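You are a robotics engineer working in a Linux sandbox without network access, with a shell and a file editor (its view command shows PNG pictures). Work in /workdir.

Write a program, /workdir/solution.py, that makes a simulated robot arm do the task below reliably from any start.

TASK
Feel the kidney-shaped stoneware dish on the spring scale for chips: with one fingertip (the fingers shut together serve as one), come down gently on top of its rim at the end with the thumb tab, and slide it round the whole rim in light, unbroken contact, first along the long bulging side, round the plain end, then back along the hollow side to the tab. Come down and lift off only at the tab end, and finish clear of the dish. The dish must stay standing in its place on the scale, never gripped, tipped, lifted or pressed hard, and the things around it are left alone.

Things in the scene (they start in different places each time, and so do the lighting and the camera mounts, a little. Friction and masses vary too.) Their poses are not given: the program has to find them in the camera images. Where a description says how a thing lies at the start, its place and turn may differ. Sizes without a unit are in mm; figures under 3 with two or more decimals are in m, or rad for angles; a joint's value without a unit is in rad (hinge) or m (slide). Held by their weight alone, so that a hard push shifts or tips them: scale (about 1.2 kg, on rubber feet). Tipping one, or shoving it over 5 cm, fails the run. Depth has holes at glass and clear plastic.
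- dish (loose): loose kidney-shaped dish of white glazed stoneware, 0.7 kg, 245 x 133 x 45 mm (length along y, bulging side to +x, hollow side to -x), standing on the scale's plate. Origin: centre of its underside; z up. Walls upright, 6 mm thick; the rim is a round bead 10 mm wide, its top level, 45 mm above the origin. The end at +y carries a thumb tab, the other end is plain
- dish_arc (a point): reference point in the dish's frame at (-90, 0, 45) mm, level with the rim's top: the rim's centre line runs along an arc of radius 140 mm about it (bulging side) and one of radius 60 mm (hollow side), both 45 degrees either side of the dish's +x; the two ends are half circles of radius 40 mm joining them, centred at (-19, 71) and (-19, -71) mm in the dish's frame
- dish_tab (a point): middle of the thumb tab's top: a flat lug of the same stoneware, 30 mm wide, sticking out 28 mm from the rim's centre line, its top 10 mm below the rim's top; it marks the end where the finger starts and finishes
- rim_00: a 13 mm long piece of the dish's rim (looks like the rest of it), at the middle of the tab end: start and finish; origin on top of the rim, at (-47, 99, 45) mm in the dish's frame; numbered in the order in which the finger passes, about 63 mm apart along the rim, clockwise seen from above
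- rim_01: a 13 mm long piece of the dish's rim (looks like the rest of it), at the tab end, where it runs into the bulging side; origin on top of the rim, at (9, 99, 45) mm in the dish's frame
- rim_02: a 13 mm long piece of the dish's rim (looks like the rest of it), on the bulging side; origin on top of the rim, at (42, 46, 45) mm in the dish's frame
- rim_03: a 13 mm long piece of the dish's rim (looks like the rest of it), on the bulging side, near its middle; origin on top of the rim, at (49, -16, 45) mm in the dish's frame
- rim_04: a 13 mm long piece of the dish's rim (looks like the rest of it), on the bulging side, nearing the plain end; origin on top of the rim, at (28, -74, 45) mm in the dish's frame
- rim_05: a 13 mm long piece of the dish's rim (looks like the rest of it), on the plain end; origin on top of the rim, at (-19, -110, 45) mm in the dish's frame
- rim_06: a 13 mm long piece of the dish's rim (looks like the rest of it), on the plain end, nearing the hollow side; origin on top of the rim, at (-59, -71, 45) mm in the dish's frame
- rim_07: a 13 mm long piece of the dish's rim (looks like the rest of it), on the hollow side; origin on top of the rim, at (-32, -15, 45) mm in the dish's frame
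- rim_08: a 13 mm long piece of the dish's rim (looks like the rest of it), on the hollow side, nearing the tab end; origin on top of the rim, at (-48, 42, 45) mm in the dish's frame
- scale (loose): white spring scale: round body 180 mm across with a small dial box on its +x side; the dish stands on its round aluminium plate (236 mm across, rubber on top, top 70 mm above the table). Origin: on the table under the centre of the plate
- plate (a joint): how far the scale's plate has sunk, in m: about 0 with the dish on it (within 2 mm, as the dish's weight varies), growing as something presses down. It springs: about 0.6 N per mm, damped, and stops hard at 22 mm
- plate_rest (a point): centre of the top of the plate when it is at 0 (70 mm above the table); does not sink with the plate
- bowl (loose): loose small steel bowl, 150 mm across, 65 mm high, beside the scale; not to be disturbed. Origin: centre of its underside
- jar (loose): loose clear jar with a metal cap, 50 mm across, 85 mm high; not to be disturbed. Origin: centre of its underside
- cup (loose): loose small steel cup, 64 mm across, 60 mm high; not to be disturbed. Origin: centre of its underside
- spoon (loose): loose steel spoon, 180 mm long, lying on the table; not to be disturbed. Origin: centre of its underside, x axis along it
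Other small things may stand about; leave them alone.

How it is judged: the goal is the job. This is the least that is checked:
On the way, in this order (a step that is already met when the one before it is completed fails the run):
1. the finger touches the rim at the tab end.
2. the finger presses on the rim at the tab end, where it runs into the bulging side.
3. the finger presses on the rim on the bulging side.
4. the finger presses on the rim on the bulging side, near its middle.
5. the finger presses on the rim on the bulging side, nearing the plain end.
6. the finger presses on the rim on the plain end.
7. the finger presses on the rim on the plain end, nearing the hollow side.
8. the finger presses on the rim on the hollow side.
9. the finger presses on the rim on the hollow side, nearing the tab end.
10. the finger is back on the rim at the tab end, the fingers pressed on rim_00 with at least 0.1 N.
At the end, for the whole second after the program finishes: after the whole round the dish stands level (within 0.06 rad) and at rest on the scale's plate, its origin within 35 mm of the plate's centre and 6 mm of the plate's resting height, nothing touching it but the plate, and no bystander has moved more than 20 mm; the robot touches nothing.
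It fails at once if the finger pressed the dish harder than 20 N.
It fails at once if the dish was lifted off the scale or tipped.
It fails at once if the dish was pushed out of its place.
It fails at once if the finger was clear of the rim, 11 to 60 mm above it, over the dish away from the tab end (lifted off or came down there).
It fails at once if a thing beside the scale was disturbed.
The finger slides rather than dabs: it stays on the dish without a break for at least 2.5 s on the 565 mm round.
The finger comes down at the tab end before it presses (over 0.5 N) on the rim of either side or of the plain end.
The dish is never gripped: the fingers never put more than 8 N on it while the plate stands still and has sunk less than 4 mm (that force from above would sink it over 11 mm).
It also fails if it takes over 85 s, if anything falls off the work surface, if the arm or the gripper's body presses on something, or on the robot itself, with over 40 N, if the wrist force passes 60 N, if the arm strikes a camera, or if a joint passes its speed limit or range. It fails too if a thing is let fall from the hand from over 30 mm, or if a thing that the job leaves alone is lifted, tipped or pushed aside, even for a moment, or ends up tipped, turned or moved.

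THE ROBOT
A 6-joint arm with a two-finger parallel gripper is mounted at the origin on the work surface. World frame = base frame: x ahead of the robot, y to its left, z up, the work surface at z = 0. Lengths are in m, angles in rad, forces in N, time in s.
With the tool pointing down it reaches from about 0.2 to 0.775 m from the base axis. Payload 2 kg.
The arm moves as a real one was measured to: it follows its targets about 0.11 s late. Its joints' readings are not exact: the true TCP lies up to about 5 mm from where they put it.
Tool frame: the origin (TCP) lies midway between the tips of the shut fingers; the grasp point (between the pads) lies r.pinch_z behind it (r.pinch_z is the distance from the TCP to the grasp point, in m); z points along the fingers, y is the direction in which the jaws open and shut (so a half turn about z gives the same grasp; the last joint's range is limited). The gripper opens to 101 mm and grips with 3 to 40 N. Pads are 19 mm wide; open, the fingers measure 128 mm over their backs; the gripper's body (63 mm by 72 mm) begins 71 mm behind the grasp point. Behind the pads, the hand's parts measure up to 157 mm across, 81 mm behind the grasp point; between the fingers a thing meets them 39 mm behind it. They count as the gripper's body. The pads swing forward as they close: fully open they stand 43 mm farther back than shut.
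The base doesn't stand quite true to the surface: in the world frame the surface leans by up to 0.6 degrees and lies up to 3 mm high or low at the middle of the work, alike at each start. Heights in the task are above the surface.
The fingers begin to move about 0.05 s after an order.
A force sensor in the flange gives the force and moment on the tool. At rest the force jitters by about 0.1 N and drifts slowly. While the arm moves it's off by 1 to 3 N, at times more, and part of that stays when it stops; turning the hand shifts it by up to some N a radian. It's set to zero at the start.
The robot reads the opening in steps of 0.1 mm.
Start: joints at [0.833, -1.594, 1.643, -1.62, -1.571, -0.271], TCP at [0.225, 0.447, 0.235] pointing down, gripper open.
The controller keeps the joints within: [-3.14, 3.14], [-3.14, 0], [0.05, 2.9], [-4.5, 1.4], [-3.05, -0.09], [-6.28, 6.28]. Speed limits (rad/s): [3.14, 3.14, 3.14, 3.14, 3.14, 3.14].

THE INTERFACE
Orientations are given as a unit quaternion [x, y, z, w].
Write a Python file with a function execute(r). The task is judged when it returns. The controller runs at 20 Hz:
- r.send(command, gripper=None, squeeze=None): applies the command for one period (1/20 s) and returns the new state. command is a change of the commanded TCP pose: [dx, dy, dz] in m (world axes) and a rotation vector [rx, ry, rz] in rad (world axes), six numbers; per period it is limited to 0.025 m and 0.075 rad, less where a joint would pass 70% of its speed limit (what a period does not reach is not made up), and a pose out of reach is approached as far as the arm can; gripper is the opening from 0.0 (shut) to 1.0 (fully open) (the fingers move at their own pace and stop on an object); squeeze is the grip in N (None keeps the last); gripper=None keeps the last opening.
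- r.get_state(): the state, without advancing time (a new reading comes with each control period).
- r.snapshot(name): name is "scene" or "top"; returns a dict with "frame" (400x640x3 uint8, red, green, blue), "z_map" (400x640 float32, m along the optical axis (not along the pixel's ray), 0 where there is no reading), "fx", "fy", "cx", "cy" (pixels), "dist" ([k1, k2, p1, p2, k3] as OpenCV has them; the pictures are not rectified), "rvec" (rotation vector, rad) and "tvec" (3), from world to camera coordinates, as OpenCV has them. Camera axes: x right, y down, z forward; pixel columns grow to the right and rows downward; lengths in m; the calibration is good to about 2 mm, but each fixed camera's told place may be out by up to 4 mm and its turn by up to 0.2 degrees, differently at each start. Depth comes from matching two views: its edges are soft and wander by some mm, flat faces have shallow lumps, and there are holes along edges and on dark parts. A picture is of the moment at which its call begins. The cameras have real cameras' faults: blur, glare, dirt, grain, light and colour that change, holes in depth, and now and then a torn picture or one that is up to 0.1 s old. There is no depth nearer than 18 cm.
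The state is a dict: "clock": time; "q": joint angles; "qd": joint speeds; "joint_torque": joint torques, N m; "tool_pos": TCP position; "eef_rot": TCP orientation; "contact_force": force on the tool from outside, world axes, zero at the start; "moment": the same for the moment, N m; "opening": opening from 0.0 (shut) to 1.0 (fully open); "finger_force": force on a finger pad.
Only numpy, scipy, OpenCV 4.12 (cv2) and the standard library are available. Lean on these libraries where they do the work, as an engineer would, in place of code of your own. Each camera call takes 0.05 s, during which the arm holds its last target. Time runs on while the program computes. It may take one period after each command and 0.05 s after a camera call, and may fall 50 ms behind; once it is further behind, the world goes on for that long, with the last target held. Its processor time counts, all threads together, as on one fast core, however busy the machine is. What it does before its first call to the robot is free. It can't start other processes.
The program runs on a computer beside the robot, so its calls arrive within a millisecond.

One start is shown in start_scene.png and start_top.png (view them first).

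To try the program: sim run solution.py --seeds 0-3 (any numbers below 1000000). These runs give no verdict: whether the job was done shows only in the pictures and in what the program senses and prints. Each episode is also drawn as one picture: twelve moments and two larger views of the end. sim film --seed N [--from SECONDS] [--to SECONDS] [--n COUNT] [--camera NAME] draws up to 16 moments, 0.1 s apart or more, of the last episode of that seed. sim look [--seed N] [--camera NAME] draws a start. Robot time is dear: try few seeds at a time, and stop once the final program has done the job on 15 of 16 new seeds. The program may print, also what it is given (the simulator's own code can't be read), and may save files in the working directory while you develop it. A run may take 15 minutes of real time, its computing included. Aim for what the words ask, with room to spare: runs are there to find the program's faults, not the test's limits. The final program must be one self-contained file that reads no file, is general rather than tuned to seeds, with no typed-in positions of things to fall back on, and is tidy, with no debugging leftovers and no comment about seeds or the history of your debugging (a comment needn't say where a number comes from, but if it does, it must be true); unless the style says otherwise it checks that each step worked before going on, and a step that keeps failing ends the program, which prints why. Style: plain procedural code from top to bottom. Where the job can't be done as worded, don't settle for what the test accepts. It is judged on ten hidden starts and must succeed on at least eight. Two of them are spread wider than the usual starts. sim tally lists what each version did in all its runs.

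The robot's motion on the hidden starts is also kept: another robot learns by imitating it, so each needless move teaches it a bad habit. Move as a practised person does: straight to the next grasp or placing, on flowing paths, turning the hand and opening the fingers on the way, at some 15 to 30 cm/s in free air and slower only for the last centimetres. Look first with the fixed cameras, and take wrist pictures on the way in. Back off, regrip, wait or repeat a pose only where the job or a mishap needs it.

View /workdir/start_scene.png

View /workdir/start_top.png

```bash
cd /workdir; ls -la; sim --help; sim run --help; nproc; python3 -c "import matplotlib; print('mpl')"
```

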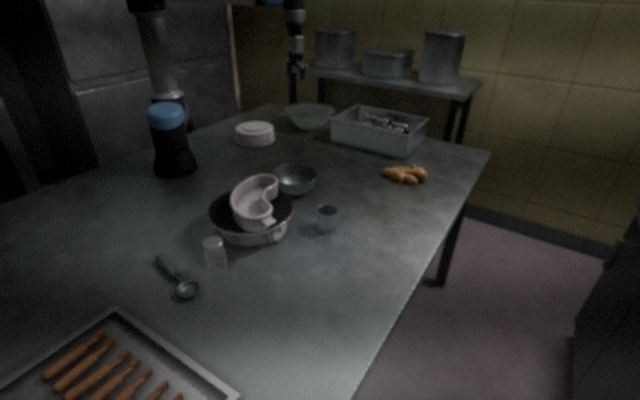

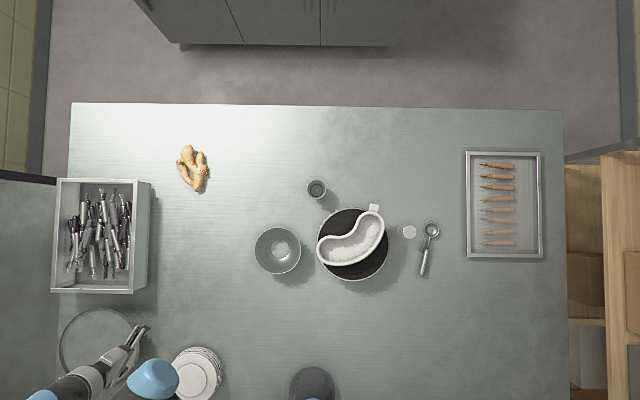

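```text
total 756
drwxr-xr-x  3 agent agent   4096 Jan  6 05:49 .
drwxr-xr-x 23 root  root    4096 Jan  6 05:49 ..
drwxr-xr-x  2 agent agent   4096 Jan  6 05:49 pics
-rw-r--r--  1 agent agent 381301 Jan  1  1970 start_scene.png
-rw-r--r--  1 agent agent 376252 Jan  1  1970 start_top.png
usage: sim [-h] {run,look,film,tally} ...

positional arguments:
  {run,look,film,tally}

options:
  -h, --help            show this help message and exit
usage: sim run [-h] [--seeds SEEDS] [--film] program

positional arguments:
  program

options:
  -h, --help     show this help message and exit
  --seeds SEEDS
  --film
4
Traceback (most recent call last):
  File "<string>", line 1, in <module>
    import matplotlib; print('mpl')
    ^^^^^^^^^^^^^^^^^
ModuleNotFoundError: No module named 'matplotlib'
```

```bash
cd /workdir; mkdir -p data; cat > cap.py <<'E'
import numpy as np, pickle, time
def execute(r):
    s=r.get_state()
    d={'state':s,'top':[r.snapshot('top') for _ in range(5)],'scene':[r.snapshot('scene') for _ in range(5)]}
    k=int(abs(d['top'][0]['tvec'][0])*1e6)
    print(k, r.pinch_z, s, [a for a in dir(r) if a[0]!='_'])
    for n in ('top','scene'): print({k:v for k,v in d[n][0].items() if k not in('frame','z_map')})
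    pickle.dump(d,open('data/cap_%d.pkl'%k,'wb'))
E
time sim run cap.py --seeds 0-5; ls data pics; sim look --help; sim film --help
```

```text
seed 0: ran (1.8 s)
  peaks (forces smoothed over 0.04 s; joint_speed as a share of its limit): {'wrist_N': 0.03, 'joint_speed': 0.0}
  printed:
    17690 0.015 {'clock': 0.0, 'q': array([ 0.832692, -1.593912,  1.643424, -1.6203  , -1.5708  , -0.271332]), 'qd': array([ 0.00155882, -0.00089179, -0.00321898, -0.00124379, -0.0027623 ,
           -0.00025737]), 'joint_torque': array([-5.61998431e-02, -2.13737695e+01, -2.25089539e+01, -2.45921020e+00,
           -2.40186936e-02,  2.08292996e-02]), 'tool_pos': array([0.22500025, 0.44649663, 0.23498785]), 'eef_rot': array([ 8.51471150e-01,  5.24401449e-01, -3.49171682e-06,  2.91803031e-06]), 'contact_force': array([0., 0., 0.]), 'moment': array([-5.11991559e-05, -7.20388480e-04,  4.35770483e-04]), 'finger_force': 0.0, 'opening': 1.0} ['Unreachable', 'get_state', 'pinch_z', 'send', 'snapshot']
    {'fx': 366.35, 'fy': 366.46, 'cx': 321.98, 'cy': 193.03, 'dist': array([-0.0326 ,  0.03686, -0.00016, -0.00024, -0.01284]), 'rvec': array([ 2.19727979, -2.17057519,  0.06004207]), 'tvec': array([-0.01769069,  0.62461605,  1.20685815])}
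    {'fx': 358.1666666666667, 'fy': 358.00000000000006, 'cx': 320.3333333333333, 'cy': 199.83333333333334, 'dist': array([-0.028 ,  0.0185,  0.    ,  0.    ,  0.    ]), 'rvec': array([ 2.02004731,  0.59373141, -0.33679418]), 'tvec': array([-0.50884461, -0.09791336,  1.34338909])}
seed 1: ran (1.8 s)
  peaks (forces smoothed over 0.04 s; joint_speed as a share of its limit): {'wrist_N': 0.03, 'joint_speed': 0.0}
  printed:
    32069 0.015 {'clock': 0.0, 'q': array([ 0.832704, -1.593888,  1.6434  , -1.620312, -1.5708  , -0.271296]), 'qd': array([-6.69993671e-04,  6.79371103e-04, -2.74361365e-03, -3.65257444e-05,
            3.43980031e-03,  2.55488093e-03]), 'joint_torque': array([ -0.04492257, -21.44196315, -22.48321527,  -2.45148719,
             0.03344778,   0.04845553]), 'tool_pos': array([0.22500445, 0.44650983, 0.23498929]), 'eef_rot': array([8.51477443e-01, 5.24391231e-01, 2.27351709e-06, 1.25592114e-06]), 'contact_force': array([0., 0., 0.]), 'moment': array([0.00834971, 0.00556615, 0.00314626]), 'finger_force': 0.0, 'opening': 1.0} ['Unreachable', 'get_state', 'pinch_z', 'send', 'snapshot']
    {'fx': 366.35, 'fy': 366.46, 'cx': 321.98, 'cy': 193.03, 'dist': array([-0.0326 ,  0.03686, -0.00016, -0.00024, -0.01284]), 'rvec': array([ 2.21206978, -2.17934787,  0.09257413]), 'tvec': array([-0.03206948,  0.62804947,  1.18848236])}
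    {'fx': 358.1666666666667, 'fy': 358.00000000000006, 'cx': 320.3333333333333, 'cy': 199.83333333333334, 'dist': array([-0.028 ,  0.0185,  0.    ,  0.    ,  0.    ]), 'rvec': array([ 2.06318275,  0.55099868, -0.33049989]), 'tvec': array([-0.53697012, -0.1024488 ,  1.30828416])}
seed 2: ran (1.8 s)
  peaks (forces smoothed over 0.04 s; joint_speed as a share of its limit): {'wrist_N': 0.03, 'joint_speed': 0.0}
  printed:
    16074 0.015 {'clock': 0.0, 'q': array([ 0.832728, -1.593888,  1.643412, -1.6203  , -1.570812, -0.271284]), 'qd': array([-0.00107192, -0.00133294,  0.00205825,  0.0012605 ,  0.00187808,
           -0.0026273 ]), 'joint_torque': array([-5.60130233e-02, -2.14878036e+01, -2.25109862e+01, -2.46024691e+00,
           -1.92999253e-02, -3.74326712e-02]), 'tool_pos': array([0.22499115, 0.44650644, 0.23498219]), 'eef_rot': array([ 8.51474297e-01,  5.24396340e-01, -7.59443146e-06,  1.03456077e-05]), 'contact_force': array([0., 0., 0.]), 'moment': array([-0.00012818,  0.00121303,  0.00091474]), 'finger_force': 0.0, 'opening': 1.0} ['Unreachable', 'get_state', 'pinch_z', 'send', 'snapshot']
    {'fx': 366.35, 'fy': 366.46, 'cx': 321.98, 'cy': 193.03, 'dist': array([-0.0326 ,  0.03686, -0.00016, -0.00024, -0.01284]), 'rvec': array([ 2.17417996, -2.17105194,  0.02192186]), 'tvec': array([0.01607462, 0.61480034, 1.19304539])}
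    {'fx': 358.1666666666667, 'fy': 358.00000000000006, 'cx': 320.3333333333333, 'cy': 199.83333333333334, 'dist': array([-0.028 ,  0.0185,  0.    ,  0.    ,  0.    ]), 'rvec': array([ 2.0160021 ,  0.563866  , -0.31190611]), 'tvec': array([-0.54057834, -0.06723992,  1.29572818])}
seed 3: ran (1.8 s)
  peaks (forces smoothed over 0.04 s; joint_speed as a share of its limit): {'wrist_N': 0.03, 'joint_speed': 0.0}
  printed:
    23213 0.015 {'clock': 0.0, 'q': array([ 0.832704, -1.5939  ,  1.6434  , -1.6203  , -1.570776, -0.271296]), 'qd': array([-0.00160271,  0.00172158,  0.00036139,  0.00190208, -0.00071158,
           -0.00187041]), 'joint_torque': array([-9.95387072e-02, -2.15648202e+01, -2.25227020e+01, -2.40190345e+00,
            5.24024267e-03, -7.43005285e-03]), 'tool_pos': array([0.22499525, 0.44651162, 0.23499387]), 'eef_rot': array([ 8.51477443e-01,  5.24391231e-01, -1.05086887e-06, -1.02744066e-05]), 'contact_force': array([0., 0., 0.]), 'moment': array([-0.00657326,  0.00102955,  0.00501097]), 'finger_force': 0.0, 'opening': 1.0} ['Unreachable', 'get_state', 'pinch_z', 'send', 'snapshot']
    {'fx': 366.35, 'fy': 366.46, 'cx': 321.98, 'cy': 193.03, 'dist': array([-0.0326 ,  0.03686, -0.00016, -0.00024, -0.01284]), 'rvec': array([ 2.21774629, -2.1854739 ,  0.00971778]), 'tvec': array([-0.02321325,  0.6026852 ,  1.24632147])}
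    {'fx': 358.1666666666667, 'fy': 358.00000000000006, 'cx': 320.3333333333333, 'cy': 199.83333333333334, 'dist': array([-0.028 ,  0.0185,  0.    ,  0.    ,  0.    ]), 'rvec': array([ 2.01776271,  0.57406789, -0.33798777]), 'tvec': array([-0.52441381, -0.07092025,  1.31600697])}
seed 4: ran (1.8 s)
  peaks (forces smoothed over 0.04 s; joint_speed as a share of its limit): {'wrist_N': 0.03, 'joint_speed': 0.0}
  printed:
    3918 0.015 {'clock': 0.0, 'q': array([ 0.832704, -1.593888,  1.643412, -1.620288, -1.570788, -0.271296]), 'qd': array([-0.00040515,  0.00087443, -0.00090809, -0.00134105, -0.00156246,
            0.0005093 ]), 'joint_torque': array([ -0.06508235, -21.5281532 , -22.52293497,  -2.43962407,
            -0.06580783,  -0.02843017]), 'tool_pos': array([0.22499325, 0.44650347, 0.23498099]), 'eef_rot': array([ 8.51477443e-01,  5.24391231e-01, -1.66841675e-05,  4.77336197e-07]), 'contact_force': array([0., 0., 0.]), 'moment': array([ 0.00116605, -0.00218089,  0.01020551]), 'finger_force': 0.0, 'opening': 1.0} ['Unreachable', 'get_state', 'pinch_z', 'send', 'snapshot']
    {'fx': 366.35, 'fy': 366.46, 'cx': 321.98, 'cy': 193.03, 'dist': array([-0.0326 ,  0.03686, -0.00016, -0.00024, -0.01284]), 'rvec': array([ 2.15603072, -2.21358395,  0.05841522]), 'tvec': array([-0.00391806,  0.64180246,  1.21475836])}
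    {'fx': 358.1666666666667, 'fy': 358.00000000000006, 'cx': 320.3333333333333, 'cy': 199.83333333333334, 'dist': array([-0.028 ,  0.0185,  0.    ,  0.    ,  0.    ]), 'rvec': array([ 1.97460809,  0.63172046, -0.35873605]), 'tvec': array([-0.4844176, -0.0727618,  1.3517523])}
seed 5: ran (1.8 s)
  peaks (forces smoothed over 0.04 s; joint_speed as a share of its limit): {'wrist_N': 0.03, 'joint_speed': 0.0}
  printed:
    16718 0.015 {'clock': 0.0, 'q': array([ 0.832704, -1.593912,  1.6434  , -1.620324, -1.570788, -0.27132 ]), 'qd': array([ 0.00082291,  0.00351275, -0.00156266, -0.00277907,  0.00091848,
           -0.00030805]), 'joint_torque': array([ -0.05993839, -21.62346581, -22.575023  ,  -2.41565494,
            -0.07976545,   0.02423877]), 'tool_pos': array([0.22500302, 0.44651421, 0.23500205]), 'eef_rot': array([ 8.51471150e-01,  5.24401449e-01,  1.79069297e-05, -9.49560679e-06]), 'contact_force': array([0., 0., 0.]), 'moment': array([-0.00982169, -0.0034544 , -0.00083793]), 'finger_force': 0.0, 'opening': 1.0} ['Unreachable', 'get_state', 'pinch_z', 'send', 'snapshot']
    {'fx': 366.35, 'fy': 366.46, 'cx': 321.98, 'cy': 193.03, 'dist': array([-0.0326 ,  0.03686, -0.00016, -0.00024, -0.01284]), 'rvec': array([ 2.18678096, -2.19911614,  0.05677964]), 'tvec': array([-0.01671899,  0.6177037 ,  1.22816024])}
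    {'fx': 358.1666666666667, 'fy': 358.00000000000006, 'cx': 320.3333333333333, 'cy': 199.83333333333334, 'dist': array([-0.028 ,  0.0185,  0.    ,  0.    ,  0.    ]), 'rvec': array([ 2.01021628,  0.58638845, -0.34514897]), 'tvec': array([-0.52651154, -0.07579587,  1.33494405])}
6 run
data:
cap_16074.pkl
cap_16718.pkl
cap_17690.pkl
cap_23213.pkl
cap_32069.pkl
cap_3918.pkl

pics:
usage: sim look [-h] [--seed SEED] [--camera CAMERA]

options:
  -h, --help       show this help message and exit
  --seed SEED
  --camera CAMERA
usage: sim film [-h] [--seed SEED] [--from START] [--to STOP] [--n N]
                [--camera CAMERA]

options:
  -h, --help       show this help message and exit
  --seed SEED
  --from START
  --to STOP
  --n N
  --camera CAMERA

real	0m34.274s
user	0m0.041s
sys	0m0.012s
```

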